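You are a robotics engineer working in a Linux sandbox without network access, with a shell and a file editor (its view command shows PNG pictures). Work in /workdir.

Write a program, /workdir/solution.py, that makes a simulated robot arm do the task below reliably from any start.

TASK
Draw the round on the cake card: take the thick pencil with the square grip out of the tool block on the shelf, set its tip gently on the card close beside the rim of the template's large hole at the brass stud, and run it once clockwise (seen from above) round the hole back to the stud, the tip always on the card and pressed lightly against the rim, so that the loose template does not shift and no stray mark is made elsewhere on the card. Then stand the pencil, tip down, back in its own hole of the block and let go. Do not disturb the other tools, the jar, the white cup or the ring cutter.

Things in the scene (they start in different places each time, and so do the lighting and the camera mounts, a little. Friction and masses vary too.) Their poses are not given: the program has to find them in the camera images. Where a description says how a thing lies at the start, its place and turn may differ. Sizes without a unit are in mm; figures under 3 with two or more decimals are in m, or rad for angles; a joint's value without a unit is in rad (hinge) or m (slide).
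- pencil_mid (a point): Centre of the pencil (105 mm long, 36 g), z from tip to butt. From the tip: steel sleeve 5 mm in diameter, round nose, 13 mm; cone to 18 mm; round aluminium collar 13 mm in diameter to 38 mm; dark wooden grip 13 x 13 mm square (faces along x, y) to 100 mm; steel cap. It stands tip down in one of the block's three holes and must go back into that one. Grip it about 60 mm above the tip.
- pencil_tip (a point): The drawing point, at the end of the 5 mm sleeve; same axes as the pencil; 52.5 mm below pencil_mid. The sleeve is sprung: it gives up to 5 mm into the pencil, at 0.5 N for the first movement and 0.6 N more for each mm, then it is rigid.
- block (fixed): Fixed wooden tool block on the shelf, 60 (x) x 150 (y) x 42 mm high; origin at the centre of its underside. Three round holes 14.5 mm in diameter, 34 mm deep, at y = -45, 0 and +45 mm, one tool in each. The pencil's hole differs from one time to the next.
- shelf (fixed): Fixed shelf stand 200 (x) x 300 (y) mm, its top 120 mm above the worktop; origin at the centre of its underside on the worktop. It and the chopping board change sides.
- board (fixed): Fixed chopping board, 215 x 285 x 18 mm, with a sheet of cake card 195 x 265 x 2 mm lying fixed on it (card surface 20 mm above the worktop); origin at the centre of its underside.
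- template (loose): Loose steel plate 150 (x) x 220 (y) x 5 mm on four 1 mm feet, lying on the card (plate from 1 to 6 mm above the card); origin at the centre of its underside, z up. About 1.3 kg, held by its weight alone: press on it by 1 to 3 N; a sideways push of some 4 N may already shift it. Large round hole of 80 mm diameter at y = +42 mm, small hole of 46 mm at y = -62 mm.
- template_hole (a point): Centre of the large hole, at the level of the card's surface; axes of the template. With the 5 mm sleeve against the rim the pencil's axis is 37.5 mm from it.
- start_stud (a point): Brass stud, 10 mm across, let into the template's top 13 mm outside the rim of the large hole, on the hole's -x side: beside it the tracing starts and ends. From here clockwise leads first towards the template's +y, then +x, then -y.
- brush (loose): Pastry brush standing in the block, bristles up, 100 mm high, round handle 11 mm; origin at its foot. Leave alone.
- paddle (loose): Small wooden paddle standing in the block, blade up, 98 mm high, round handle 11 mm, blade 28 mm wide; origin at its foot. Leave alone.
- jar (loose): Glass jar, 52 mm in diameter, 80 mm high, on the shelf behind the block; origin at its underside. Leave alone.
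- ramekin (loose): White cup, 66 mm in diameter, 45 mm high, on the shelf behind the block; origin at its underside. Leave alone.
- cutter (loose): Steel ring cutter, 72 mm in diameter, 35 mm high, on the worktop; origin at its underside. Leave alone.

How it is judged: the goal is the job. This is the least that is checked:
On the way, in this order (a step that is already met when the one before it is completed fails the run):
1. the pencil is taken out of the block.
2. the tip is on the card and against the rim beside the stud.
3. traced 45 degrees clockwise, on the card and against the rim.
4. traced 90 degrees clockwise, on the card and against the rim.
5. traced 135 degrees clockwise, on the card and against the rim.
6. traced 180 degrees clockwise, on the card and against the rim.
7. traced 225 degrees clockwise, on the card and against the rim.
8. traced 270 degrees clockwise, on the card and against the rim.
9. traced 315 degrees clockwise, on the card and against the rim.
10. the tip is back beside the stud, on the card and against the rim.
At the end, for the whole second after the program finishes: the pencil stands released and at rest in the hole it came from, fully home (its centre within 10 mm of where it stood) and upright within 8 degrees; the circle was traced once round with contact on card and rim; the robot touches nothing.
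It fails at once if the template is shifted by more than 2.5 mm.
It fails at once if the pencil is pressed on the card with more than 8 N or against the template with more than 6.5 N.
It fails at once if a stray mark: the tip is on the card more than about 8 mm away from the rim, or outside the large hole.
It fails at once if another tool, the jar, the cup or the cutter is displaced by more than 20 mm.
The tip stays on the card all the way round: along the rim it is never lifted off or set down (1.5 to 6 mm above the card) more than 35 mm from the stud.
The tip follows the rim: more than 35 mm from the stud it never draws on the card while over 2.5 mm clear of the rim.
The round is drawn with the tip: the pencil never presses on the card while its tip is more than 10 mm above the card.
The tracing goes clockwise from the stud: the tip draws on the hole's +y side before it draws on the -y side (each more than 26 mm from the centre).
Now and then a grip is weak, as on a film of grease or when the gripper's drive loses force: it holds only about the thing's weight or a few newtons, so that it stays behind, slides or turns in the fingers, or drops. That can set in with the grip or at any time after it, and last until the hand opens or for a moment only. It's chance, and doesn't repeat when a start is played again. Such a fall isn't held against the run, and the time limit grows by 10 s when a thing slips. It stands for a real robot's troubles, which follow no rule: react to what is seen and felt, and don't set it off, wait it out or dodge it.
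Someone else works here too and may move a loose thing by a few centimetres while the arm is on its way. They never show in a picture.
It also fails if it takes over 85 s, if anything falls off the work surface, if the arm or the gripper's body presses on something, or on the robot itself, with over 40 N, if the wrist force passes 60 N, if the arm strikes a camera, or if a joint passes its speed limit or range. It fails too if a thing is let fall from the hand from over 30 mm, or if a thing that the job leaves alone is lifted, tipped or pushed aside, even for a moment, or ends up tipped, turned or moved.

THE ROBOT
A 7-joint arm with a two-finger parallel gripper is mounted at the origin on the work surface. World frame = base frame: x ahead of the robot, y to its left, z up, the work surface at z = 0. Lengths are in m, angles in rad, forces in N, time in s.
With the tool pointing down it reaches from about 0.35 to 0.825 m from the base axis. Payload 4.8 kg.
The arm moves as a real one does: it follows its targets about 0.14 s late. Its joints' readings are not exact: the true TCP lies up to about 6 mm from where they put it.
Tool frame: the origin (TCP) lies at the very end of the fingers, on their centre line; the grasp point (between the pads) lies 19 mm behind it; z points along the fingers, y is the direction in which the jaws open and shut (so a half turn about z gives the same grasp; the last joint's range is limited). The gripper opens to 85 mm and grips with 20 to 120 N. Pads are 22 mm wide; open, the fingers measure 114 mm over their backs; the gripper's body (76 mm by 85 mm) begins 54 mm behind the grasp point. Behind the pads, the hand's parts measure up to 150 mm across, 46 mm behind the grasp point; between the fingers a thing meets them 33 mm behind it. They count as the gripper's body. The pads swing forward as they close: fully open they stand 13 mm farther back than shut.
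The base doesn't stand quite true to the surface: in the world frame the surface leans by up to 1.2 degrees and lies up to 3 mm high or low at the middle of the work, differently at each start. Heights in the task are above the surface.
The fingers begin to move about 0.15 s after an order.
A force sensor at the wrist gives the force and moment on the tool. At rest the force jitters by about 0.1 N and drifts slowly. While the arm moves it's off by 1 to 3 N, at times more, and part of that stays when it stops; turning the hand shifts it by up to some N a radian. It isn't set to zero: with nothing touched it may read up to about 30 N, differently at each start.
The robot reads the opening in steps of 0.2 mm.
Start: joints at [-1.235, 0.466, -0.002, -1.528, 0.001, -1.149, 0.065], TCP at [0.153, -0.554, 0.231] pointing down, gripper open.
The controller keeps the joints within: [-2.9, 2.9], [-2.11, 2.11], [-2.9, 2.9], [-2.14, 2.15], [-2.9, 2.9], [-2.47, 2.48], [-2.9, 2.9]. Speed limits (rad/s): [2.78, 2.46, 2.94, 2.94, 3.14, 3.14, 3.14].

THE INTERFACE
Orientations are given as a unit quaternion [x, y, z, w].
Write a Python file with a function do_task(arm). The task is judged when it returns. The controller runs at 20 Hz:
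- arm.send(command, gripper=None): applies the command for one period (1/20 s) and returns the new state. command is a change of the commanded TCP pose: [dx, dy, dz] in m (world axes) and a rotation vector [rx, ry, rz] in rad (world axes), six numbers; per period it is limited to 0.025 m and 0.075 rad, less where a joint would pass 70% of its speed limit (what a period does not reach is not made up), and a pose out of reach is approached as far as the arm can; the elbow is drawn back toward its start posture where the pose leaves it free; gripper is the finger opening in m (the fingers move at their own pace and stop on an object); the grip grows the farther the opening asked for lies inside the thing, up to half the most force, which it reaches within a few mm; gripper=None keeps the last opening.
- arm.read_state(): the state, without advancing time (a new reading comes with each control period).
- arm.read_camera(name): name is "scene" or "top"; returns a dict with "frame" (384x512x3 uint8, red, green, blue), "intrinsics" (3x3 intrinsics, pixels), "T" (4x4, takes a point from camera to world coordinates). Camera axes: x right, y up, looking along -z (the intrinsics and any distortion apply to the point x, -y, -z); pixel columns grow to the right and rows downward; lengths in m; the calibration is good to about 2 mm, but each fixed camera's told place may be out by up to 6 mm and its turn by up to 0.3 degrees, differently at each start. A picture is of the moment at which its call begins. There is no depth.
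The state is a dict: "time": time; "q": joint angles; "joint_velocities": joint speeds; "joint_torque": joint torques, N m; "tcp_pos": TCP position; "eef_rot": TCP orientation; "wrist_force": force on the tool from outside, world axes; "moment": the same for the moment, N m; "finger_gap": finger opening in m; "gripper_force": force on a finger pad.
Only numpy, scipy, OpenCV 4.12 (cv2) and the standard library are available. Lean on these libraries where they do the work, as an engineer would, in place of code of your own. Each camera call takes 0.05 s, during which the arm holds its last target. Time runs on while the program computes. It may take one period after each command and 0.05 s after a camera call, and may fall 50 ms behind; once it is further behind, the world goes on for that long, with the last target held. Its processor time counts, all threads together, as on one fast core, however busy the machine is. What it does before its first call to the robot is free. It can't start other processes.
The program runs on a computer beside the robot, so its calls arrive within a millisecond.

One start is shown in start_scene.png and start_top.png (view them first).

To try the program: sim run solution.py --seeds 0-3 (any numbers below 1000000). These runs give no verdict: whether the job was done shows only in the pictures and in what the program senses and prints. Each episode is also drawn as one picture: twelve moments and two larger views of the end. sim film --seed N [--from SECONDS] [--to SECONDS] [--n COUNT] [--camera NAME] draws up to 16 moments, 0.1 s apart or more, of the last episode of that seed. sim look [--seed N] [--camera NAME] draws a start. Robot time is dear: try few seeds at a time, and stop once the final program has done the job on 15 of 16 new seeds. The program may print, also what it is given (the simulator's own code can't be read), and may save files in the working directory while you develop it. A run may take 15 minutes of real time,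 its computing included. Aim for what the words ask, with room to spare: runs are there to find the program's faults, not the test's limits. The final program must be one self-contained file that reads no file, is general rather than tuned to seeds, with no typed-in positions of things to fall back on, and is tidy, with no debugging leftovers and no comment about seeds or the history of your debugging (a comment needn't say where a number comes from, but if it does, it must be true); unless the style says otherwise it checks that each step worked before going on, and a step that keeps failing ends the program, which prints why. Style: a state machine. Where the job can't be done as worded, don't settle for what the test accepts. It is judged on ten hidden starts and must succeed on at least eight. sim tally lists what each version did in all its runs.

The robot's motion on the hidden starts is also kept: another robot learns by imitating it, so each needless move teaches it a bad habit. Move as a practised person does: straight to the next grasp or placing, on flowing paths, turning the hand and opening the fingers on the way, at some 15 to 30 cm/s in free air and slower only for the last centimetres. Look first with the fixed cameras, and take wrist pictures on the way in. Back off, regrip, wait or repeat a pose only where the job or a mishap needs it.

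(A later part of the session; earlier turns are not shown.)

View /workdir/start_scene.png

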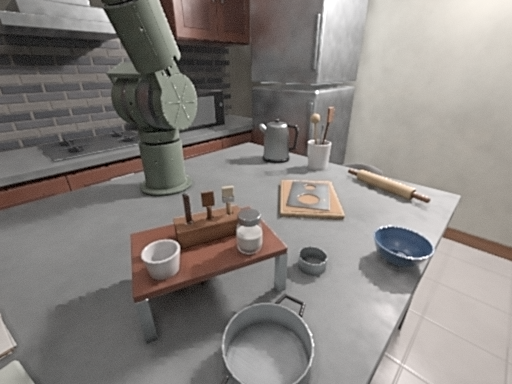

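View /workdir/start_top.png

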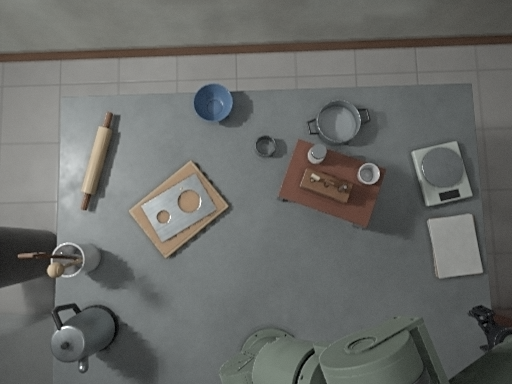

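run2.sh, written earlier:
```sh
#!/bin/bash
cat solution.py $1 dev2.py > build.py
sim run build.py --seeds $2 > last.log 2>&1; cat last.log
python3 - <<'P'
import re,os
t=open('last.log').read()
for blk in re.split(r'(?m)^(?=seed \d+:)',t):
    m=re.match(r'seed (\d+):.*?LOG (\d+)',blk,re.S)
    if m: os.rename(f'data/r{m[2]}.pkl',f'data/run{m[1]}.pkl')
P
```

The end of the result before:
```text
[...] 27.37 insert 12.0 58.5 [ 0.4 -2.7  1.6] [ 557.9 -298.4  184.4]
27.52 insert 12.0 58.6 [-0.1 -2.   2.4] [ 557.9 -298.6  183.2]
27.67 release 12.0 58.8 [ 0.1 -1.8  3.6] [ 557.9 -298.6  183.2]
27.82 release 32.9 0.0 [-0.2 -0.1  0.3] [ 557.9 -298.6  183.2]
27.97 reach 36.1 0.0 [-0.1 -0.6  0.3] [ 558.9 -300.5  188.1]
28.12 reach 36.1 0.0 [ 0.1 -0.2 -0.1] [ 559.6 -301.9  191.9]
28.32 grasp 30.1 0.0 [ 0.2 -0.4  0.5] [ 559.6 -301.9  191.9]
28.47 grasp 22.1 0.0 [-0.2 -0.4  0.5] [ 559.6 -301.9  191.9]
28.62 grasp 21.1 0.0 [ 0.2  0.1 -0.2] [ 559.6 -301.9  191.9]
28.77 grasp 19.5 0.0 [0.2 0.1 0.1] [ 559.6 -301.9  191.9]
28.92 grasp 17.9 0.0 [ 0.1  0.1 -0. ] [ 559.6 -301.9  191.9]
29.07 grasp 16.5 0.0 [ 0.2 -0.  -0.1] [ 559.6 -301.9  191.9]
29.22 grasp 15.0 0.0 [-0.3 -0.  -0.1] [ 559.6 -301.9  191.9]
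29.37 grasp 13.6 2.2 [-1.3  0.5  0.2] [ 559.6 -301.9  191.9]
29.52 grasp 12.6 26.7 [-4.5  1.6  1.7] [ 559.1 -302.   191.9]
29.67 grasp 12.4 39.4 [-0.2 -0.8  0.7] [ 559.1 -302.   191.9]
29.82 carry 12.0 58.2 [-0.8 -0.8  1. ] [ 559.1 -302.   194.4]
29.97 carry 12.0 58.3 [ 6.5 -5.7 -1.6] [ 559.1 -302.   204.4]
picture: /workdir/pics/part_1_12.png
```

```bash
cd /workdir && python3 - <<'E'
s=open('solution.py').read()
def sub(a,b):
    global s
    assert s.count(a)==1,(a,s.count(a))
    s=s.replace(a,b)
sub('''            if np.linalg.norm(circle - first) > 0.008 or abs(self.press_level - level) > 0.008:
                raise Slipped("the pencil gives way in the fingers")
            in_touch = push > 0.4 and force[2] > 0.4
''','''            in_touch = push > 0.4 and force[2] > 0.4
            adrift = max(adrift + (-PERIOD if in_touch else PERIOD), 0)
            given = max(np.linalg.norm(circle - first), abs(self.press_level - level))
            # Near the stud a new start does no harm; farther on it would break the line.
            if given > 0.015 or (done < 1 and (given > 0.008 or adrift > 3)):
                raise Slipped("the pencil gives way in the fingers")
''')
sub("angle, speed = self.stud_angle, 0.0","angle, speed, adrift = self.stud_angle, 0.0, 0.0")
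open('solution.py','w').write(s)
E
sed -n '/^# -* the job/,$p' solution.py | sed -n 120,330p
```

View /workdir/pics/part_1_12.png

```text
        self.velocity = (place - self.tip_target()) / PERIOD
        rot = Rotation.from_rotvec(robot.rolling_turn(self.tip_reading(), self.velocity)) * robot.rot
        if -rot.apply(UP)[2] < np.cos(MAX_LEAN):
            raise Slipped("the stroke makes no headway")
        robot.step(place - rot.apply(self.tip), rot)
        self.check_held()

    def glide_tip(self, velocity):
        self.move_tip(self.tip_target() + (self.velocity + velocity) / 2 * PERIOD)

    def press_speed(self):
        """Vertical speed that eases the tip towards the drawing force."""
        self.press_level += np.clip(self.tip_force()[2] - CARD_FORCE, -1.5, 1.5) / SLEEVE_RATE * 0.025
        return np.clip(3 * (self.press_level - self.tip_target()[2]), -0.003, 0.003)

    # ---- states

    def look(self):
        """Find the pencil and the template with the fixed cameras."""
        self.sight = Sight(self.robot.look("top")[0], self.robot.look("scene")[0])
        if not self.sight.complete:
            print("the pencil or the template was not found")
            return self.look
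        # Of the two equal grasps, take the one that leaves the last joint well within its range.
        bearing = np.arctan2(self.sight.socket[1], self.sight.socket[0])
        skew = (self.sight.block[2] - bearing + 1.15) % np.pi - 1.15
        self.upright, self.half_turn = pointing_down(bearing + skew), np.pi * round(skew / np.pi)
        return self.reach

    def reach(self):
        """Bring the open fingers down round the pencil, watching the hand on the way."""
        robot, sight = self.robot, self.sight
        cameras = itertools.cycle(("top", "scene"))

        def goal():
            return self.tcp_for(sight.socket_point(GRIP_HEIGHT), np.zeros(3), self.upright), self.upright

        def look():
            name = next(cameras)
            sight.see_hand(*robot.look(name if robot.pos[1] > -0.05 else "scene"))

        end = goal()[0]
        if np.linalg.norm((end - robot.pos)[:2]) < 0.015:
            self.travel(Route([robot.pos, end], [], last=(0.055, 0.06)), goal, OPEN_GAP)
            return self.grasp
        above = end + 0.1 * UP
        middle = at_height((robot.pos + above) / 2, above[2])
        middle[:2] *= max(1.0, 0.47 / np.linalg.norm(middle[:2]))
        route = Route([robot.pos, middle, above, end], [(0.3, 0.3), (0.06, 0.035)], last=(0.055, 0.06))
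        self.travel(route, goal, OPEN_GAP, lambda left: 0.5 < left < 2.6 and look)
        return self.grasp

    def grasp(self):
        """Close slowly, giving way sideways so that both pads meet the pencil where it stands."""
        robot = self.robot
        jaw = self.upright.apply([0, 1, 0])
        gap, push = PENCIL_WIDTH + 0.009, 0.0
        robot.step(gap=gap)
        self.sight.see_template(robot.look("top")[0])
        for count in range(70):
            if count == 6:
                robot.tare()
            before, push = push, robot.force(0.0) @ jaw if count >= 6 else 0.0
            # The arm follows late, so a push that is already easing counts for less.
            coming = max(min(abs(push), abs(push) + 4 * (abs(push) - abs(before))), 0)
            if count >= 3 and coming < 2:
                gap = max(gap - (0.0005 if robot.state["gripper_force"] < 10 else 0.004), 0)
            give = np.sign(push) * np.clip((coming - 0.5) * 1.5e-4, 0, 2e-4)
            robot.step(robot.pos + jaw * give, gap=gap)
            if gap == 0 and robot.state["gripper_force"] > 1.5 * FIRM_GRIP and abs(push) < 3:
                break
        if abs(robot.state["finger_gap"] - PENCIL_WIDTH) > 0.002 or robot.state["gripper_force"] < FIRM_GRIP:
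            print("grasp: the pencil is not held firmly by its flats")
            return self.release
        self.home = robot.state["tcp_pos"].copy()
        self.sight.gripped(robot.state)
        return self.carry

    def drawing_start(self):
        """The pose from which the tip is lowered beside the stud, leaning back for the stroke."""
        stud = self.sight.hole_point(TRACE_RADIUS, 0.0)[0][:2]
        reach, bearing = np.linalg.norm(stud), np.arctan2(stud[1], stud[0])
        # The wrist moves outwards all through the stroke, and must stay within the elbow's range.
        pitch = (np.clip(reach + WRIST_TO_TIP * START_LEAN[1], *WRIST_RANGE) - reach) / WRIST_TO_TIP
        lean = Rotation.from_rotvec(turned([START_LEAN[0], pitch, 0], bearing))
        rot = lean * pointing_down(bearing + self.half_turn)
        spot = self.sight.hole_point(TRACE_RADIUS - CLEARANCE, HOVER)
        return self.tcp_for(spot, self.sight.in_fingers(0.0), rot), rot

    def carry(self):
        """Draw the pencil out and take it to the stud, watching it and the template."""
        robot, sight = self.robot, self.sight
        cameras = itertools.cycle(("top", "scene"))

        def look():
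            hidden = robot.pos[1] < -0.05 and sight.template[1] < 0
            view, state = robot.look("scene" if hidden else next(cameras))
            sight.see_hand(view, state)
            sight.see_template(view)
            away = np.linalg.norm((state["tcp_pos"] - self.home)[:2]) > 0.06
            if view.name == "scene" and away and sight.see_pencil(view, state):
                raise Slipped("the pencil has moved in the fingers")

        end = self.drawing_start()[0]
        high = at_height(robot.pos, self.home[2] + CARRY_HEIGHT - SOCKET_FLOOR)
        route = Route([robot.pos, high, self.shelf_exit(high, at_height(end, high[2])), end + 0.07 * UP, end],
                      [(0.03, 0.08), (0.1, 0.1), (0.1, 0.04)],
                      first=(0.045, 0.07), last=(0.02, 0.035), end_speed=0.01)
        self.travel(route, self.drawing_start, check=self.check_firm, lean=(0.4, 0.92),
                    watch=lambda left: 0.2 < left < route.duration - 1.0 and look)
        return self.touch_down

    def touch_down(self):
        """Lower the tip until the card presses the sleeve in, giving way to the rim."""
        robot = self.robot
        robot.learn_bias()
        self.tip = self.sight.in_fingers(0.0)
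        self.stud_angle = self.sight.template[2] + np.pi
        out = heading(self.stud_angle)
        self.aimed = self.tip_target() - HOVER * UP
        self.velocity = -0.01 * UP
        for count in itertools.count():
            height = self.tip_target()[2] - self.aimed[2]
            if height < -0.011:
                raise Slipped("the card was not felt")
            if count == 8:
                robot.tare()
            force = self.tip_force() if count >= 8 else np.zeros(3)
            if force[2] > 0.8:
                self.press_level = self.tip_reading()[2] - (CARD_FORCE - force[2]) / SLEEVE_RATE + 0.0003
                return self.find_rim
            robot.settle_trim()
            self.glide_tip(-UP * np.interp(height, (0.002, 0.008), (0.0055, 0.01))
                           - out * np.clip((-force @ out - 0.5) * 0.003, 0, 0.006))
            self.check_firm()

    def find_rim(self):
        """Slide outwards until the push back is more than the card's friction."""
        out = heading(self.stud_angle)
        while (self.tip_target() - self.aimed) @ out < CLEARANCE + 0.0055:
            force = self.tip_force(4)
            if -force @ out > 0.5 + 0.5 * max(force[2], 1.0):
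                return self.trace
            self.glide_tip(0.002 * out + self.press_speed() * UP)
            self.check_firm()
        raise Slipped("the rim was not felt")

    def trace(self):
        """Run round the rim, refining the circle from the force with a small Kalman filter."""
        robot = self.robot
        angle, speed, adrift = self.stud_angle, 0.0, 0.0
        out = heading(angle)
        squeeze = RIM_FORCE / RIM_STIFFNESS
        circle = np.r_[(self.tip_target() - (TRACE_RADIUS + squeeze) * out)[:2], TRACE_RADIUS]
        first, level, felt = circle.copy(), self.press_level, []
        along = np.r_[-out[1], out[0], 0]
        cov = 0.0012 ** 2 * np.outer(along, along) + 1e-4 ** 2 * np.eye(3)
        while (done := self.stud_angle - angle) < 2 * np.pi + np.radians(4):
            offset = (robot.due_pos() + self.tip_reading() - robot.state["tcp_pos"])[:2] - circle[:2]
            out = np.r_[offset / np.linalg.norm(offset), 0]
            force = self.tip_force()
            push = -force @ out
            felt.append((push, force[2]))
            row = np.r_[out[:2], 1]
            cov = cov + np.diag([6e-5, 6e-5, 3e-5]) ** 2
            gain = cov @ row / (row @ cov @ row + 2e-4 ** 2)
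            circle = circle + gain * (np.linalg.norm(offset) - push / RIM_STIFFNESS - circle[2])
            cov = cov - np.outer(gain, row @ cov)
            in_touch = push > 0.4 and force[2] > 0.4
            adrift = max(adrift + (-PERIOD if in_touch else PERIOD), 0)
            given = max(np.linalg.norm(circle - first), abs(self.press_level - level))
            # Near the stud a new start does no harm; farther on it would break the line.
            if given > 0.015 or (done < 1 and (given > 0.008 or adrift > 3)):
                raise Slipped("the pencil gives way in the fingers")
            wanted = min(TRACE_SPEED, 0.007 + 0.04 * done) if in_touch else 0.003
            speed += np.clip(wanted - speed, -0.08 * PERIOD, 0.025 * PERIOD)
            angle -= speed * PERIOD / TRACE_RADIUS
            height = self.tip_target()[2] + self.press_speed() * PERIOD
            self.move_tip(at_height(circle, height) + (circle[2] + squeeze) * heading(angle))
        self.drawn = True
        (rim_low, card_low), (rim_high, card_high) = np.min(felt, 0), np.max(felt, 0)
        print(f"traced with {rim_low:.1f} to {rim_high:.1f} N on the rim, "
              f"{card_low:.1f} to {card_high:.1f} N on the card")
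        onward, inward = speed * heading(angle - np.pi / 2), -0.008 * heading(angle)
        for share in np.arange(1, 7) / 6:
            self.glide_tip((1 - share) * onward + inward + 0.024 * share * UP)
        return self.carry_back

    def break_off(self):
        """Stop after a slip; the pencil goes back to its hole, which sets it straight again."""
        self.robot.halt()
        if self.sight.before_slip is None:
            self.sight.slipped()
        return self.carry_back

    def seated_pose(self):
        """The pose of the grip, changed by as much as the pencil has slipped since."""
        shift, swing = self.sight.slip()
        tip = self.sight.in_fingers(0.0)
        rot = self.upright * Rotation.from_euler("y", -np.clip(swing, -0.25, 0.25))
        return self.home + self.upright.apply(tip - shift) - rot.apply(tip), rot

    def carry_back(self):
        """Bring the tip to the mouth of its hole, watching how the pencil sits in the fingers."""
        robot, sight = self.robot, self.sight

        def goal():
            pos, rot = self.seated_pose()
            return pos + (SOCKET_DEPTH + 0.008) * UP, rot

        def look():
```

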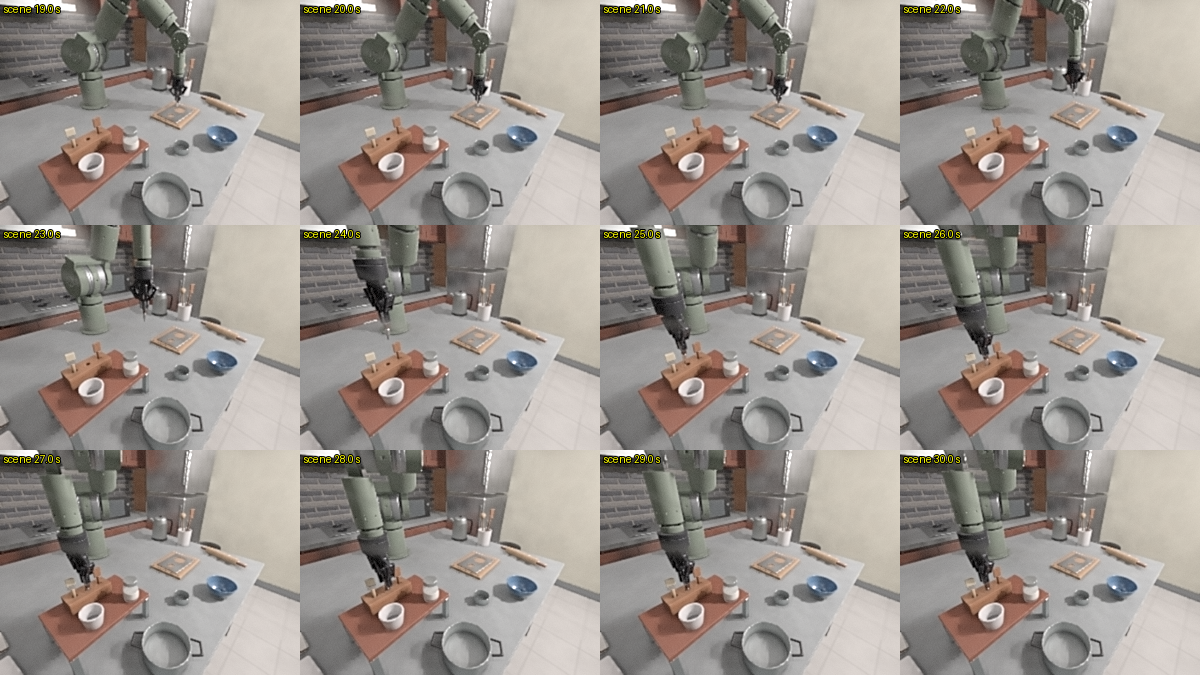

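```bash
cd /workdir && python3 - <<'E'
s=open('solution.py').read()
def sub(a,b):
    global s
    assert s.count(a)==1,(a,s.count(a))
    s=s.replace(a,b)
sub("gap, push = PENCIL_WIDTH + 0.009, 0.0","gap, push, shut = PENCIL_WIDTH + 0.009, 0.0, 0")
sub('''            if gap == 0 and robot.state["gripper_force"] > 1.5 * FIRM_GRIP and abs(push) < 3:
''','''            shut += gap == 0
            if shut and abs(push) < 3 and (robot.state["gripper_force"] > 1.5 * FIRM_GRIP or shut > 8):
''')
open('solution.py','w').write(s)
E
sim run solution.py --seeds 100-103
```

```text
seed 100: ran (32.77 s, 0.07 s of it while the program computed)
  peaks (forces smoothed over 0.04 s; joint_speed as a share of its limit): {'wrist_N': 4.09, 'joint_speed': 0.3}
  printed:
    traced with -0.1 to 3.5 N on the rim, 1.0 to 2.5 N on the card
    the template is seen 0.2 mm from where it lay
    the round is drawn and the pencil is back in its hole
seed 101: ran (31.47 s, 0.07 s of it while the program computed)
  peaks (forces smoothed over 0.04 s; joint_speed as a share of its limit): {'wrist_N': 9.73, 'joint_speed': 0.39}
  printed:
    traced with 0.7 to 2.9 N on the rim, 0.7 to 2.5 N on the card
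    the template is seen 0.3 mm from where it lay
    the round is drawn and the pencil is back in its hole
seed 102: ran (33.72 s, 0.07 s of it while the program computed)
  peaks (forces smoothed over 0.04 s; joint_speed as a share of its limit): {'wrist_N': 9.81, 'joint_speed': 0.27}
  printed:
    traced with 0.3 to 3.5 N on the rim, 1.0 to 2.1 N on the card
    the template is seen 0.1 mm from where it lay
    the round is drawn and the pencil is back in its hole
seed 103: ran (34.48 s, 0.07 s of it while the program computed)
  peaks (forces smoothed over 0.04 s; joint_speed as a share of its limit): {'wrist_N': 11.13, 'joint_speed': 0.35}
  printed:
    traced with 0.3 to 3.1 N on the rim, 1.2 to 2.5 N on the card
    the template is seen 0.1 mm from where it lay
    the round is drawn and the pencil is back in its hole
seed 100 drawn, picture: /workdir/pics/film_46_100.png
seed 101 drawn, picture: /workdir/pics/film_46_101.png
seed 102 drawn, picture: /workdir/pics/film_46_102.png
seed 103 drawn, picture: /workdir/pics/film_46_103.png
4 run
```

View /workdir/pics/film_46_100.png

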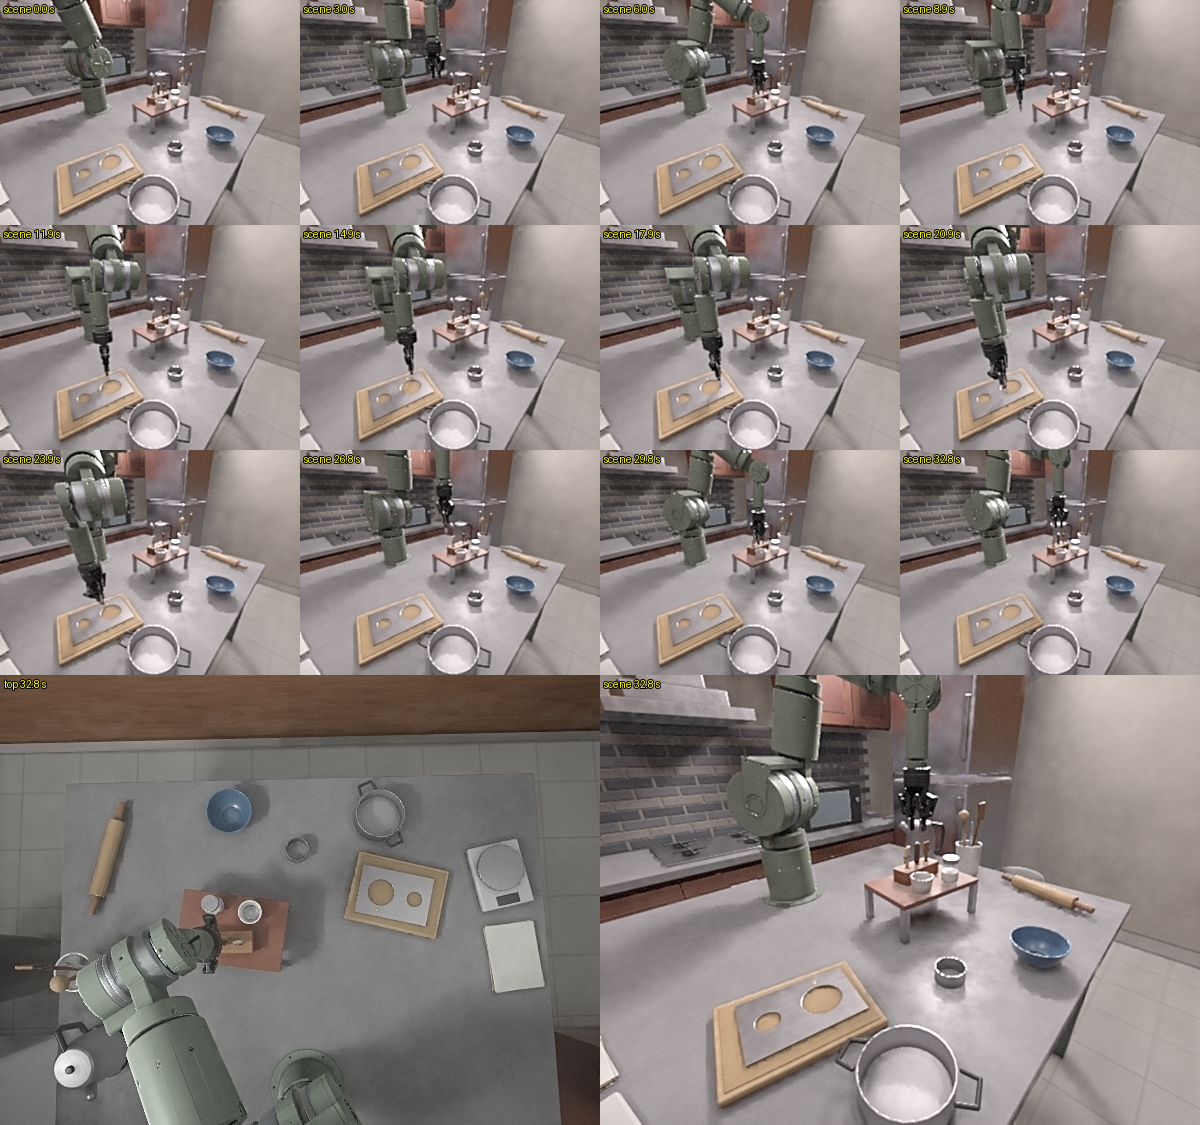

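```bash
cd /workdir && python3 tr.py 8 11 13 14 && cp pics/p.png pics/p0.png && python3 - <<'E'
import pickle,numpy as np,cv2
from plot import plot
from scipy.spatial.transform import Rotation as R
ims=[]
for n in (15,12):
    L=pickle.load(open(f'data/run{n}.pkl','rb')); S=[s for s in L['steps'] if s['tag']=='trace']
    S=[s for s in S if s['time']>S[-1]['time']-11.8]
    g=lambda k:np.array([l[k] for l in S]); ax=R.from_quat(g('eef_rot')).apply([0,0,1]); tip=g('tcp_pos')+ax*.059
    c=(tip.max(0)+tip.min(0))/2; out=(tip-c)*[1,1,0]; out/=np.linalg.norm(out,axis=1)[:,None]
    side=np.cross(g('w')[:,3:],ax)/.259; f=side+ax*(g('w')[:,:3]*ax).sum(1)[:,None]
    tan=np.cross(out,[0,0,1])
    plot(g('time'),[(f'{n} push,tan,z',np.c_[-(f*out).sum(1),-(f*tan).sum(1),f[:,2]])],'pics/p.png',H=230); ims.append(cv2.imread('pics/p.png'))
cv2.imwrite('pics/p.png',np.vstack([cv2.imread('pics/p0.png')]+ims))
E
```

View /workdir/pics/p.png

```text
8 push min/5/50/95/max [0.16 0.59 1.77 2.95 3.63] press [1.17 1.77 2.28] latmax 4.17 tilt [ 4.8 24.3] yaw -33.0 q [-0.13  0.53 -0.24 -1.93  0.07 -0.75  1.67] minqd [ 4.2  5.5  9.3  3.5 -0.2  7.1]
11 push min/5/50/95/max [0.07 0.68 1.83 2.9  3.22] press [1.02 1.7  2.2 ] latmax 3.8 tilt [ 4.3 19.7] yaw -31.0 q [-0.22  0.54 -0.24 -1.91  0.07 -0.71  1.67] minqd [ 4.1  5.4  8.1  4.5 -0.1  7. ]
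13 push min/5/50/95/max [0.21 0.35 1.74 2.84 3.29] press [0.98 1.66 2.31] latmax 3.54 tilt [ 8.9 14.3] yaw 16.0 q [ 0.51  0.47 -0.   -2.   -0.16 -0.54  1.81] minqd [ 2.7  5.6 -0.3  7.6  1.7 11. ]
14 push min/5/50/95/max [0.53 0.93 1.84 2.97 3.18] press [1.09 1.72 2.39] latmax 3.73 tilt [ 9.  13.7] yaw 13.0 q [ 0.45  0.57  0.02 -1.81 -0.16 -0.63  1.79] minqd [ 2.6  5.7  2.1  6.2  1.  10.9]
```

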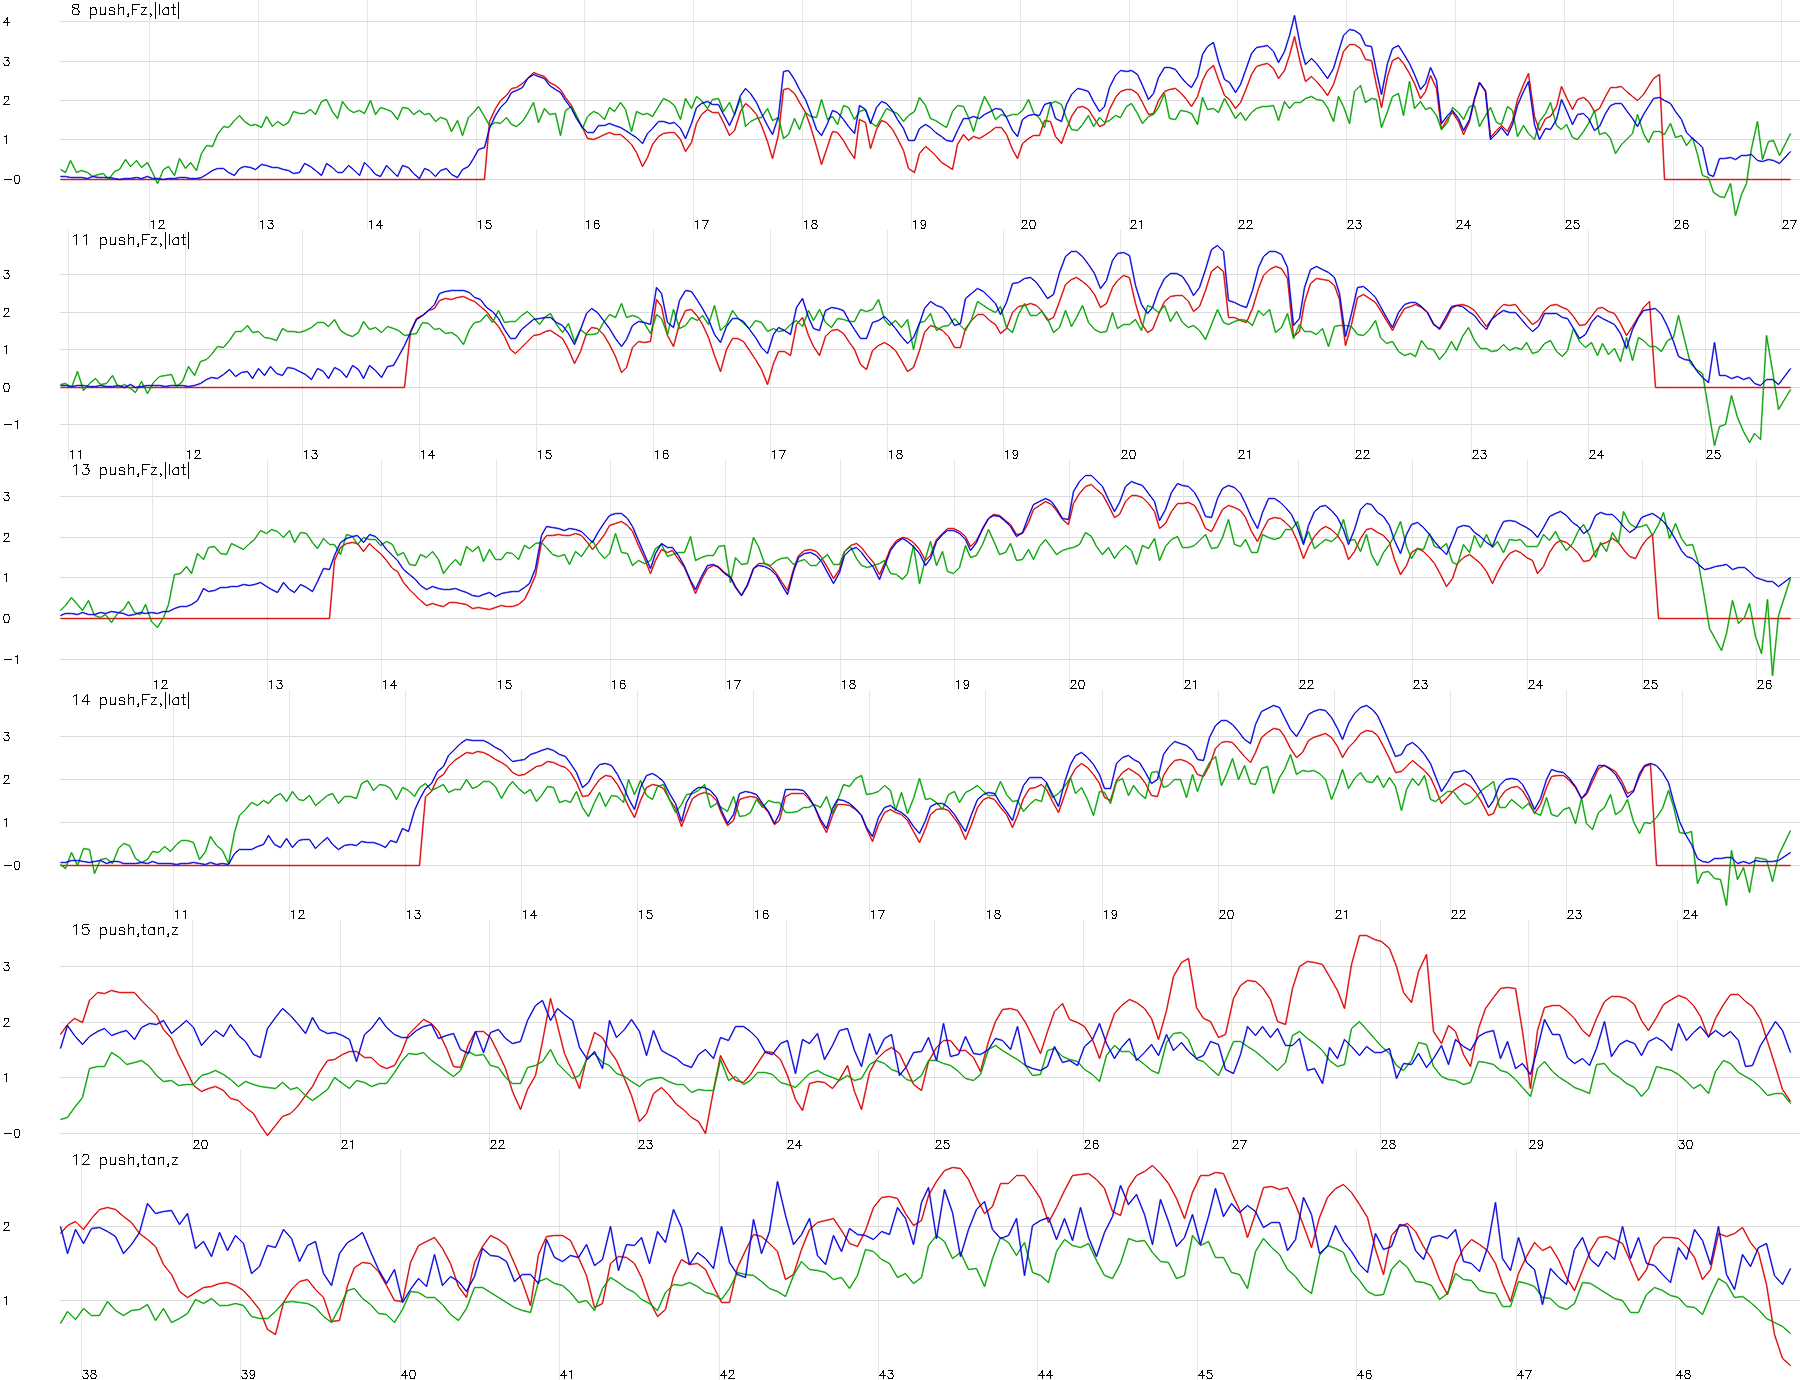

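```bash
cd /workdir && cp solution.py sol_v1.py && python3 - <<'E'
s=open('solution.py').read()
def sub(a,b):
    global s
    assert s.count(a)==1,(a,s.count(a))
    s=s.replace(a,b)
sub('''            wanted = min(TRACE_SPEED''','''            if done > 0.3:
                # The filter trails a drifting circle; this takes out the force error that remains.
                squeeze = np.clip(squeeze + 1.5 * PERIOD * (RIM_FORCE - push) / RIM_STIFFNESS,
                                  (RIM_FORCE - 1.2) / RIM_STIFFNESS, (RIM_FORCE + 1.0) / RIM_STIFFNESS)
            wanted = min(TRACE_SPEED''')
open('solution.py','w').write(s)
E
cat > f0.py <<'E'
def fault(s,c,g): return s.a.send(c,g)
E
cat > tr2.py <<'E'
import pickle,numpy as np,cv2,sys
from plot import plot
from scipy.spatial.transform import Rotation as R
ims=[]
for n in sys.argv[1:]:
    L=pickle.load(open(f'data/run{n}.pkl','rb')); S=[s for s in L['steps'] if s['tag']=='trace']
    g=lambda k:np.array([l[k] for l in S]); ax=R.from_quat(g('eef_rot')).apply([0,0,1]); tip=g('tcp_pos')+ax*.059
    c=(tip.max(0)+tip.min(0))/2; out=(tip-c)*[1,1,0]; out/=np.linalg.norm(out,axis=1)[:,None]
    side=np.cross(g('w')[:,3:],ax)/.259; f=side+ax*(g('w')[:,:3]*ax).sum(1)[:,None]
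    tan=np.cross(out,[0,0,1]); p=-(f*out).sum(1); print(n,np.percentile(p[:-6],[0,5,50,95,100]).round(2),p[:-6].std())
    plot(g('time'),[(f'{n} push,tan,z',np.c_[p,-(f*tan).sum(1),f[:,2]])],'pics/p.png',H=260); ims.append(cv2.imread('pics/p.png'))
cv2.imwrite('pics/p.png',np.vstack(ims))
E
./run2.sh f0.py 13,15 | grep -v '^    [0-9]'; python3 tr2.py 13 15
```

View /workdir/pics/p.png

```text
seed 13: ran (32.27 s, 0.07 s of it while the program computed)
  peaks (forces smoothed over 0.04 s; joint_speed as a share of its limit): {'wrist_N': 16.76, 'joint_speed': 0.34}
  printed:
    traced with 0.3 to 3.6 N on the rim, 1.0 to 2.2 N on the card
    the template is seen 0.1 mm from where it lay
    the round is drawn and the pencil is back in its hole
    LOG 44949590
seed 15: ran (32.52 s, 0.07 s of it while the program computed)
  peaks (forces smoothed over 0.04 s; joint_speed as a share of its limit): {'wrist_N': 7.11, 'joint_speed': 0.31}
  printed:
    traced with 0.1 to 3.1 N on the rim, 1.0 to 2.2 N on the card
    the template is seen 0.0 mm from where it lay
    the round is drawn and the pencil is back in its hole
    LOG 40209226
seed 13 drawn, picture: /workdir/pics/film_48_13.png
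seed 15 drawn, picture: /workdir/pics/film_48_15.png
2 run
13 [0.23 0.38 1.86 2.88 3.62] 0.7485338207377286
15 [0.02 0.5  1.96 2.81 3.03] 0.6479253078115278
```

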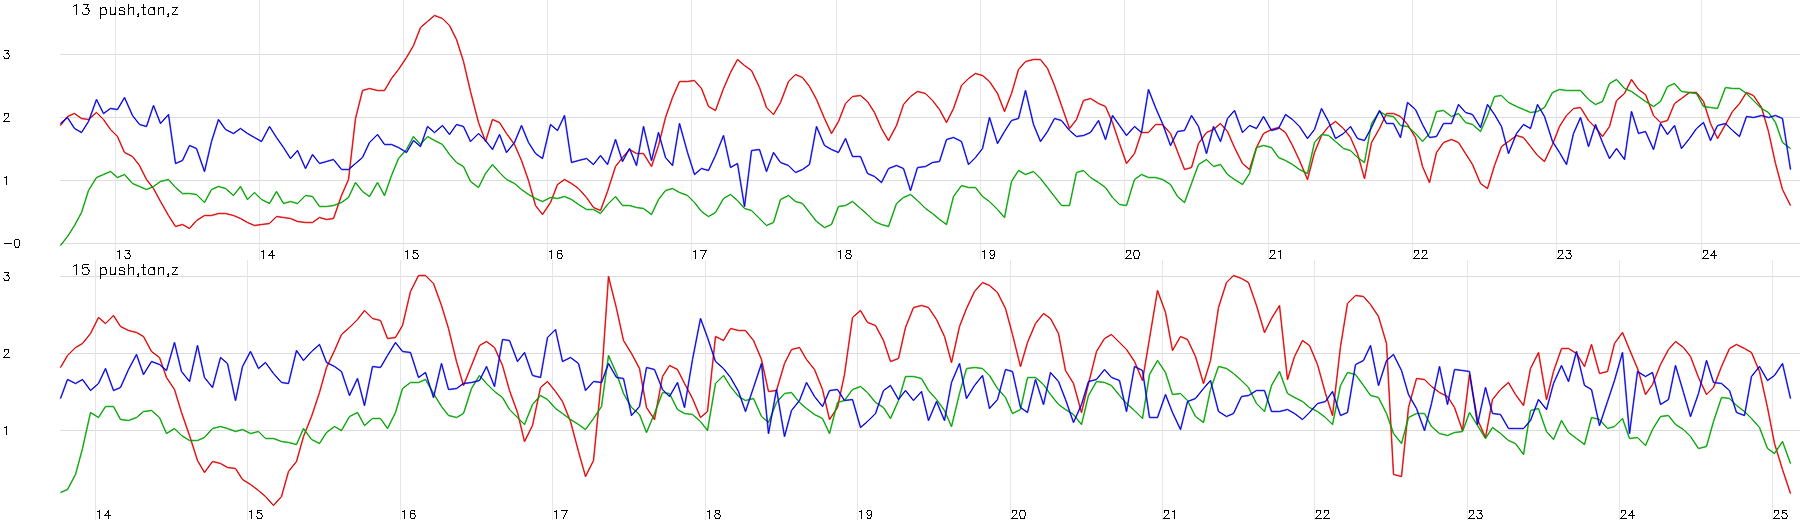

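```bash
cd /workdir && sed -i 's/            if done > 0.3:/            if in_touch and done > 0.9:/; s/squeeze + 1.5 \* PERIOD/squeeze + 1.2 * PERIOD/; s/(RIM_FORCE + 1.0) \/ RIM/(RIM_FORCE + 0.9) \/ RIM/' solution.py && sim run solution.py --seeds 200-203
```

```text
seed 200: ran (32.35 s, 0.05 s of it while the program computed)
  peaks (forces smoothed over 0.04 s; joint_speed as a share of its limit): {'wrist_N': 11.89, 'joint_speed': 0.33}
  printed:
    traced with 0.5 to 3.0 N on the rim, 1.1 to 2.7 N on the card
    the template is seen 0.1 mm from where it lay
    the round is drawn and the pencil is back in its hole
seed 201: ran (32.63 s, 0.08 s of it while the program computed)
  peaks (forces smoothed over 0.04 s; joint_speed as a share of its limit): {'wrist_N': 4.44, 'joint_speed': 0.34}
  printed:
    traced with 0.4 to 3.4 N on the rim, 0.9 to 2.6 N on the card
    the template is seen 0.1 mm from where it lay
    the round is drawn and the pencil is back in its hole
seed 202: ran (34.36 s, 0.06 s of it while the program computed)
  peaks (forces smoothed over 0.04 s; joint_speed as a share of its limit): {'wrist_N': 10.81, 'joint_speed': 0.28}
  printed:
    traced with 0.1 to 3.3 N on the rim, 1.1 to 2.4 N on the card
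    the template is seen 0.3 mm from where it lay
    the round is drawn and the pencil is back in its hole
seed 203: ran (32.57 s, 0.07 s of it while the program computed)
  peaks (forces smoothed over 0.04 s; joint_speed as a share of its limit): {'wrist_N': 11.7, 'joint_speed': 0.26}
  printed:
    traced with -0.1 to 3.5 N on the rim, 1.3 to 2.5 N on the card
    the template is seen 0.1 mm from where it lay
    the round is drawn and the pencil is back in its hole
seed 200 drawn, picture: /workdir/pics/film_52_200.png
seed 201 drawn, picture: /workdir/pics/film_52_201.png
seed 202 drawn, picture: /workdir/pics/film_52_202.png
seed 203 drawn, picture: /workdir/pics/film_52_203.png
4 run
```

```bash
cd /workdir && sim run solution.py --seeds 204-207
```

```text
seed 204: ran (67.83 s, 0.07 s of it while the program computed)
  peaks (forces smoothed over 0.04 s; joint_speed as a share of its limit): {'wrist_N': 5.62, 'joint_speed': 0.35}
  printed:
    find_rim: the rim was not felt; taking the pencil back for a new grip
    find_rim: the rim was not felt; taking the pencil back for a new grip
    find_rim: the rim was not felt; taking the pencil back for a new grip
    find_rim: the rim was not felt; taking the pencil back for a new grip
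    giving up: the step 'reach' keeps failing
seed 205: ran (34.08 s, 0.08 s of it while the program computed)
  peaks (forces smoothed over 0.04 s; joint_speed as a share of its limit): {'wrist_N': 11.4, 'joint_speed': 0.26}
  printed:
    traced with -0.0 to 3.2 N on the rim, 1.2 to 2.4 N on the card
    the template is seen 0.1 mm from where it lay
    the round is drawn and the pencil is back in its hole
seed 206: ran (32.82 s, 0.07 s of it while the program computed)
  peaks (forces smoothed over 0.04 s; joint_speed as a share of its limit): {'wrist_N': 4.1, 'joint_speed': 0.23}
  printed:
    traced with 0.1 to 3.3 N on the rim, 1.2 to 2.3 N on the card
    the template is not in sight
    the round is drawn and the pencil is back in its hole
seed 207: ran (33.17 s, 0.07 s of it while the program computed)
  peaks (forces smoothed over 0.04 s; joint_speed as a share of its limit): {'wrist_N': 9.17, 'joint_speed': 0.33}
  printed:
    traced with -0.0 to 3.1 N on the rim, 1.1 to 2.4 N on the card
    the template is seen 0.1 mm from where it lay
    the round is drawn and the pencil is back in its hole
seed 204 drawn, picture: /workdir/pics/film_56_204.png
seed 205 drawn, picture: /workdir/pics/film_56_205.png
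seed 206 drawn, picture: /workdir/pics/film_56_206.png
seed 207 drawn, picture: /workdir/pics/film_56_207.png
4 run
```

View /workdir/pics/film_56_204.png

```bash
cd /workdir && cat replay.py; cat > f3.py <<'E'
def fault(s,c,g):
    if _tag[0]=='carry_back': raise Failure('stop')
    return s.a.send(c,g)
E
./run2.sh f3.py 204; python3 - <<'E'
import pickle,numpy as np
L=pickle.load(open('/workdir/data/run204.pkl','rb'))
for s in L['steps'][::2]:
    if s['tag'] in('touch_down','find_rim'): print(round(s['time'],2),s['tag'],s['w'][:3].round(1),(s['w'][3:]/.259).round(1),(s['cmd']*1e3).round(1),(s['tcp_pos']*1e3).round(1))
E
```

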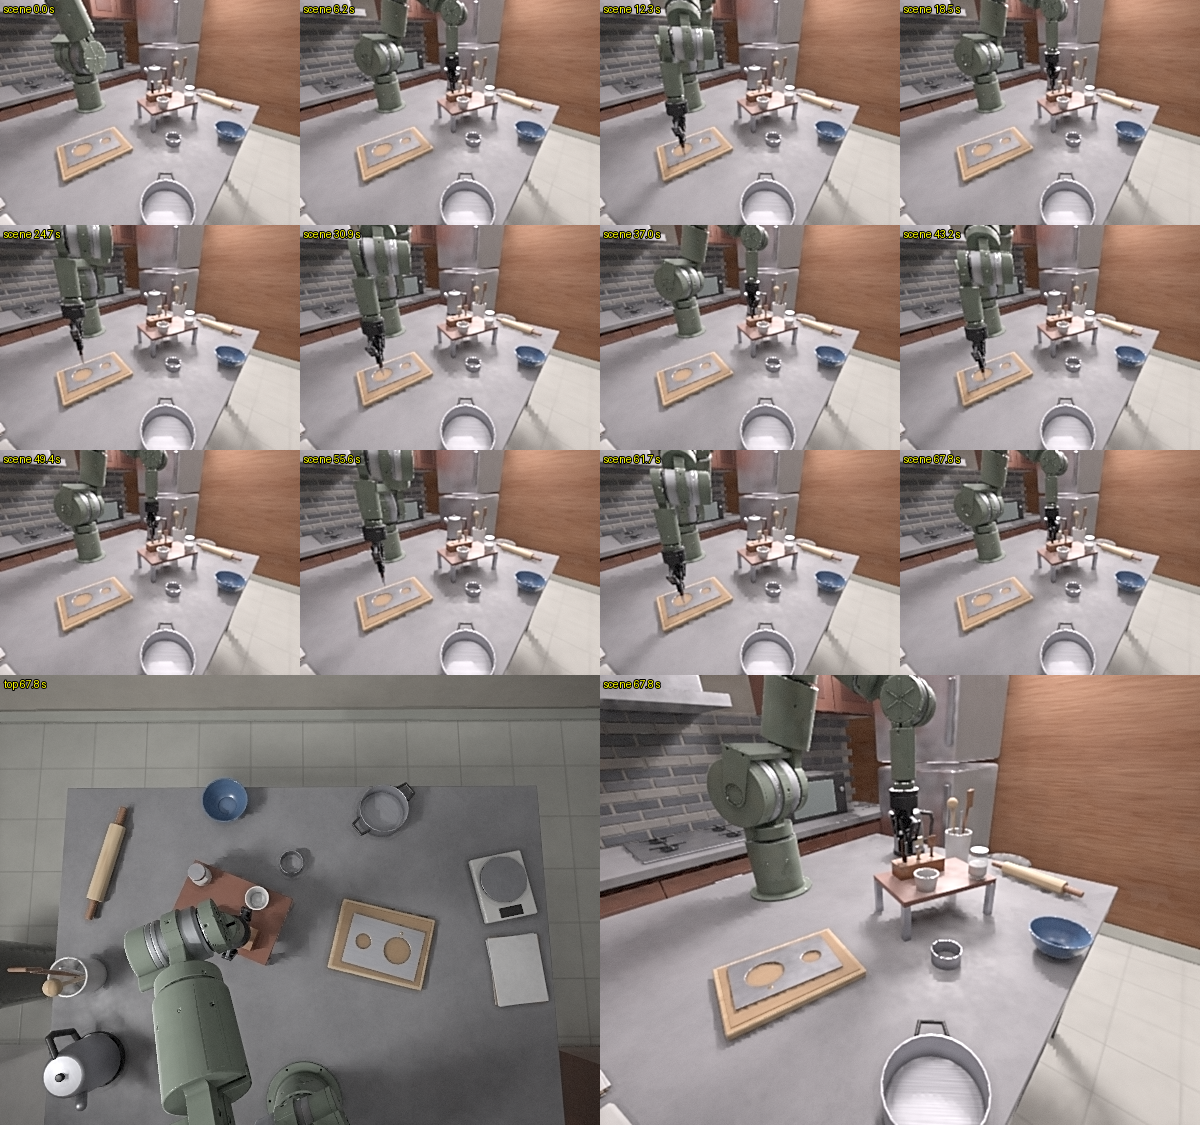

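```text
exec(open('lib.py').read())
_print=print
def replay(L,verbose=False):
    P=L['pics']; S=L['steps']; si=Sight(View(P[0][1],'top'),View(P[1][1],'scene')); out={}
    sg=[s for s in S if s['tag']=='carry'][0]; sg=S[[s['time'] for s in S].index(sg['time'])-1]; done=False
    td=[s for s in S if s['tag']=='find_rim']
    if not td: return None
    for name,shot,s,tag in P[2:]:
        if s['time']>td[0]['time']: break
        v=View(shot,name); dbg.clear()
        if tag=='carry' and not done:
            sv=si.survey; pre=hand_frame(sg).T@(sv.place(si.socket_point(0))-sv.place(sv.on_hand(sg,np.array([0,0,GRIP_HEIGHT])))); si.gripped(sg); done=True
        if tag!='grasp': si.see_hand(v,s)
        if tag=='carry' and name=='scene' and s['time']>sg['time']+1.2 and si.see_pencil(v,s): print('SLIP?')
        if tag!='reach': si.see_template(v)
        if verbose: print('%.1f'%s['time'],dbg)
    sv=si.survey; T=[s for s in S if s['tag']=='trace']; c=sv.place(si.hole_point(0,0))
    tips=np.array([sv.place(sv.on_pencil(s,0)) for s in T[10:]])-c
    ax=np.array([hand_frame(s)[:,2] for s in T[10:]]); n=tips*[1,1,0]; n/=np.linalg.norm(n,axis=1)[:,None]
    r=np.linalg.norm(tips[:,:2],axis=1)+np.maximum(-(ax*n).sum(1),0)*.0035-.0377
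    x=np.linalg.lstsq(np.c_[n[:,:2]],r,rcond=None)[0]; o=-heading(si.template[2])[:2]
    z=np.mean([sv.place(sv.on_pencil(s,0))[2]-sv.place(si.hole_point(.0375,0))[2] for s in T[:30]])+.002
    tip=sv.errors[sv.index['pencil']]
    return np.r_[pre*1e3,x@o*1e3,np.cross(np.r_[o,0],np.r_[x,0])[2]*1e3,r[:8].mean()*1e3,z*1e3,tip[:3]*1e3,np.degrees(tip[3])]
if __name__=='__main__':
    R=[]
    print('grasp x,y,z | centre radial, along | first radial | z | pencil x,y,z,swing')
    for n in sys.argv[1].split(','):
        r=replay(load(n),'v' in sys.argv); print(n,r)
        if r is not None: R.append(r)
    print('mean',np.mean(R,0),'\nstd ',np.std(R,0))
seed 204: ran (16.07 s, 0.07 s of it while the program computed)
  peaks (forces smoothed over 0.04 s; joint_speed as a share of its limit): {'wrist_N': 5.62, 'joint_speed': 0.35}
  printed:
    0.00 look [ 153.2 -553.7  230.6]
    0.00 reach [ 153.2 -553.7  230.6]
    4.58 grasp [462.2 159.1 187.2]
    6.08 carry [462.2 159.1 187.2]
    9.93 touch_down [ 457.5 -277.3   90.5]
    11.18 find_rim [ 458.1 -278.4   79.4]
    find_rim: the rim was not felt; taking the pencil back for a new grip
    14.53 break_off [ 465.9 -281.9   79.5]
    14.78 carry_back [ 466.2 -282.    79.5]
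    giving up: stop
    LOG 40241894
seed 204 drawn, picture: /workdir/pics/film_57_204.png
1 run
10.03 touch_down [ 0.3  0.  -0.3] [0.1 0.1 0.1] [ 457.6 -277.4   89.5] [ 457.9 -276.4   90.9]
10.12 touch_down [-0.2 -0.4 -0. ] [0.1 0.2 0.1] [ 457.6 -277.5   88.6] [ 457.1 -276.6   89.3]
10.22 touch_down [-0.  -0.3 -0.2] [0.1 0.1 0.1] [ 457.7 -277.6   87.6] [ 456.8 -277.1   88.8]
10.32 touch_down [ 0.  -0.   0.1] [0.1 0.1 0.1] [ 457.7 -277.7   86.6] [ 456.7 -277.4   88.4]
10.43 touch_down [ 0.1 -0.  -0. ] [-0. -0.  0.] [ 457.8 -277.8   85.6] [ 456.4 -277.5   87.4]
10.53 touch_down [-0.   0.1 -0.2] [-0.  0. -0.] [ 457.9 -277.9   84.6] [ 456.2 -277.5   85.9]
10.62 touch_down [ 0.7  0.1 -0. ] [ 0.  -0.1  0. ] [ 457.9 -278.    83.7] [ 457.4 -278.2   84.9]
10.72 touch_down [ 0.3 -0.1  0.2] [ 0.  -0.1 -0. ] [ 458.  -278.    82.7] [ 458.1 -278.5   83.9]
10.82 touch_down [ 0.1 -0.4 -0.3] [ 0. -0.  0.] [ 458.  -278.1   81.9] [ 458.4 -278.4   82.8]
10.93 touch_down [ 0.2 -0.1 -0. ] [ 0. -0.  0.] [ 458.  -278.2   81.1] [ 458.6 -278.4   82.1]
11.03 touch_down [-0.  -0.  -0.3] [-0.1 -0.   0. ] [ 458.1 -278.3   80.4] [ 458.7 -278.6   81.5]
11.12 touch_down [-0.  -0.2  0.8] [-0.3  0.  -0. ] [ 458.1 -278.4   79.7] [ 458.8 -278.7   80.9]
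11.22 find_rim [ 0.3 -0.5  1.1] [-0.4 -0.2  0. ] [ 458.2 -278.5   79.2] [ 458.9 -278.6   80.2]
11.32 find_rim [0.2 0.1 1.4] [-0.1 -0.1  0. ] [ 458.4 -278.5   79.1] [ 459.  -278.8   79.6]
11.43 find_rim [-0.6 -0.2  1.5] [ 0.   0.3 -0. ] [ 458.6 -278.6   79.2] [ 459.3 -279.1   79.3]
11.53 find_rim [ 0.4 -0.4  1.7] [-0.4 -0.4  0. ] [ 458.8 -278.7   79.2] [ 459.4 -279.2   79.3]
11.62 find_rim [-0.2 -0.5  1.8] [-0.5 -0.1 -0. ] [ 459.1 -278.8   79.2] [ 459.5 -278.9   79.4]
11.72 find_rim [ 0.2 -0.4  1.6] [-0.5 -0.3 -0. ] [ 459.3 -278.9   79.3] [ 459.5 -278.9   79.4]
11.82 find_rim [ 0.2 -0.3  1.7] [-0.5 -0.2 -0. ] [ 459.5 -279.    79.3] [ 459.6 -278.9   79.4]
11.93 find_rim [ 0.3 -0.2  1.4] [-0.3 -0.2  0.1] [ 459.8 -279.1   79.3] [ 459.7 -279.    79.4]
12.03 find_rim [-0.2  0.1  1.7] [-0.1  0.  -0. ] [ 460.  -279.2   79.3] [ 459.8 -279.1   79.3]
12.12 find_rim [-0.5 -0.1  1.7] [-0.   0.2 -0. ] [ 460.3 -279.3   79.3] [ 459.9 -279.2   79.3]
12.22 find_rim [-0.4  0.1  2. ] [-0.   0.2 -0.1] [ 460.5 -279.4   79.3] [ 460.1 -279.3   79.3]
12.32 find_rim [-0.3 -0.3  1.8] [-0.5  0.2 -0.1] [ 460.7 -279.5   79.3] [ 460.4 -279.3   79.3]
12.43 find_rim [0.  0.2 1.8] [-0.1  0.2 -0. ] [ 461.  -279.6   79.3] [ 460.7 -279.3   79.3]
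12.53 find_rim [-0.  -0.1  1.9] [-0.1  0.2 -0.1] [ 461.2 -279.7   79.4] [ 460.9 -279.4   79.3]
12.62 find_rim [-0.2 -0.   1.5] [-0.   0.2 -0. ] [ 461.4 -279.8   79.4] [ 461.1 -279.5   79.4]
12.72 find_rim [-0.6  0.1  1.5] [-0.   0.3 -0. ] [ 461.7 -279.9   79.4] [ 461.4 -279.7   79.4]
12.82 find_rim [-0.2 -0.3  1.7] [-0.1  0.2 -0. ] [ 461.9 -280.    79.4] [ 461.6 -279.8   79.4]
12.93 find_rim [-0.5  0.   1.8] [ 0.   0.2 -0. ] [ 462.1 -280.1   79.4] [ 461.8 -279.9   79.4]
13.03 find_rim [-0.5 -0.   1.8] [-0.   0.3 -0. ] [ 462.4 -280.2   79.4] [ 462.1 -280.    79.4]
13.12 find_rim [-0.2  0.   2. ] [-0.1  0.3 -0.1] [ 462.6 -280.3   79.4] [ 462.3 -280.1   79.4]
13.22 find_rim [-0.3  0.2  1.4] [-0.1  0.3 -0. ] [ 462.8 -280.5   79.4] [ 462.5 -280.3   79.5]
13.32 find_rim [ 0.  -0.   1.6] [-0.1  0.1  0. ] [ 463.1 -280.6   79.4] [ 462.8 -280.4   79.5]
13.43 find_rim [-0.4  0.2  1.6] [-0.   0.3 -0. ] [ 463.3 -280.7   79.5] [ 463.  -280.5   79.5]
13.53 find_rim [-0.4 -0.   1.5] [-0.1  0.1 -0. ] [ 463.6 -280.8   79.5] [ 463.2 -280.6   79.5]
13.62 find_rim [-0.5 -0.   1.5] [-0.1  0.1 -0. ] [ 463.8 -280.9   79.5] [ 463.5 -280.7   79.5]
13.72 find_rim [-0.4  0.4  1.5] [ 0.1  0.3 -0. ] [ 464.  -281.    79.5] [ 463.7 -280.8   79.5]
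13.82 find_rim [-0.2  0.2  1.5] [-0.   0.2 -0.1] [ 464.3 -281.1   79.5] [ 463.9 -281.    79.5]
13.93 find_rim [-0.5  0.2  1.6] [ 0.1  0.3 -0. ] [ 464.5 -281.2   79.5] [ 464.2 -281.1   79.5]
14.03 find_rim [-0.8  0.1  1.6] [0.  0.4 0.1] [ 464.7 -281.3   79.5] [ 464.4 -281.2   79.5]
14.12 find_rim [-0.5  0.5  1.8] [-0.   0.3 -0. ] [ 465.  -281.4   79.5] [ 464.6 -281.3   79.5]
14.22 find_rim [-0.3  0.   1.5] [-0.1  0.2  0. ] [ 465.2 -281.6   79.5] [ 464.9 -281.5   79.5]
14.32 find_rim [-0.3 -0.1  1.8] [-0.2  0.4 -0. ] [ 465.4 -281.7   79.5] [ 465.2 -281.3   79.5]
14.43 find_rim [-0.5  0.1  1.9] [-0.   0.3 -0. ] [ 465.7 -281.8   79.5] [ 465.4 -281.4   79.5]
14.53 find_rim [-0.5  0.1  1.5] [ 0.1  0.4 -0. ] [ 465.9 -281.9   79.5] [ 465.6 -281.5   79.5]
```

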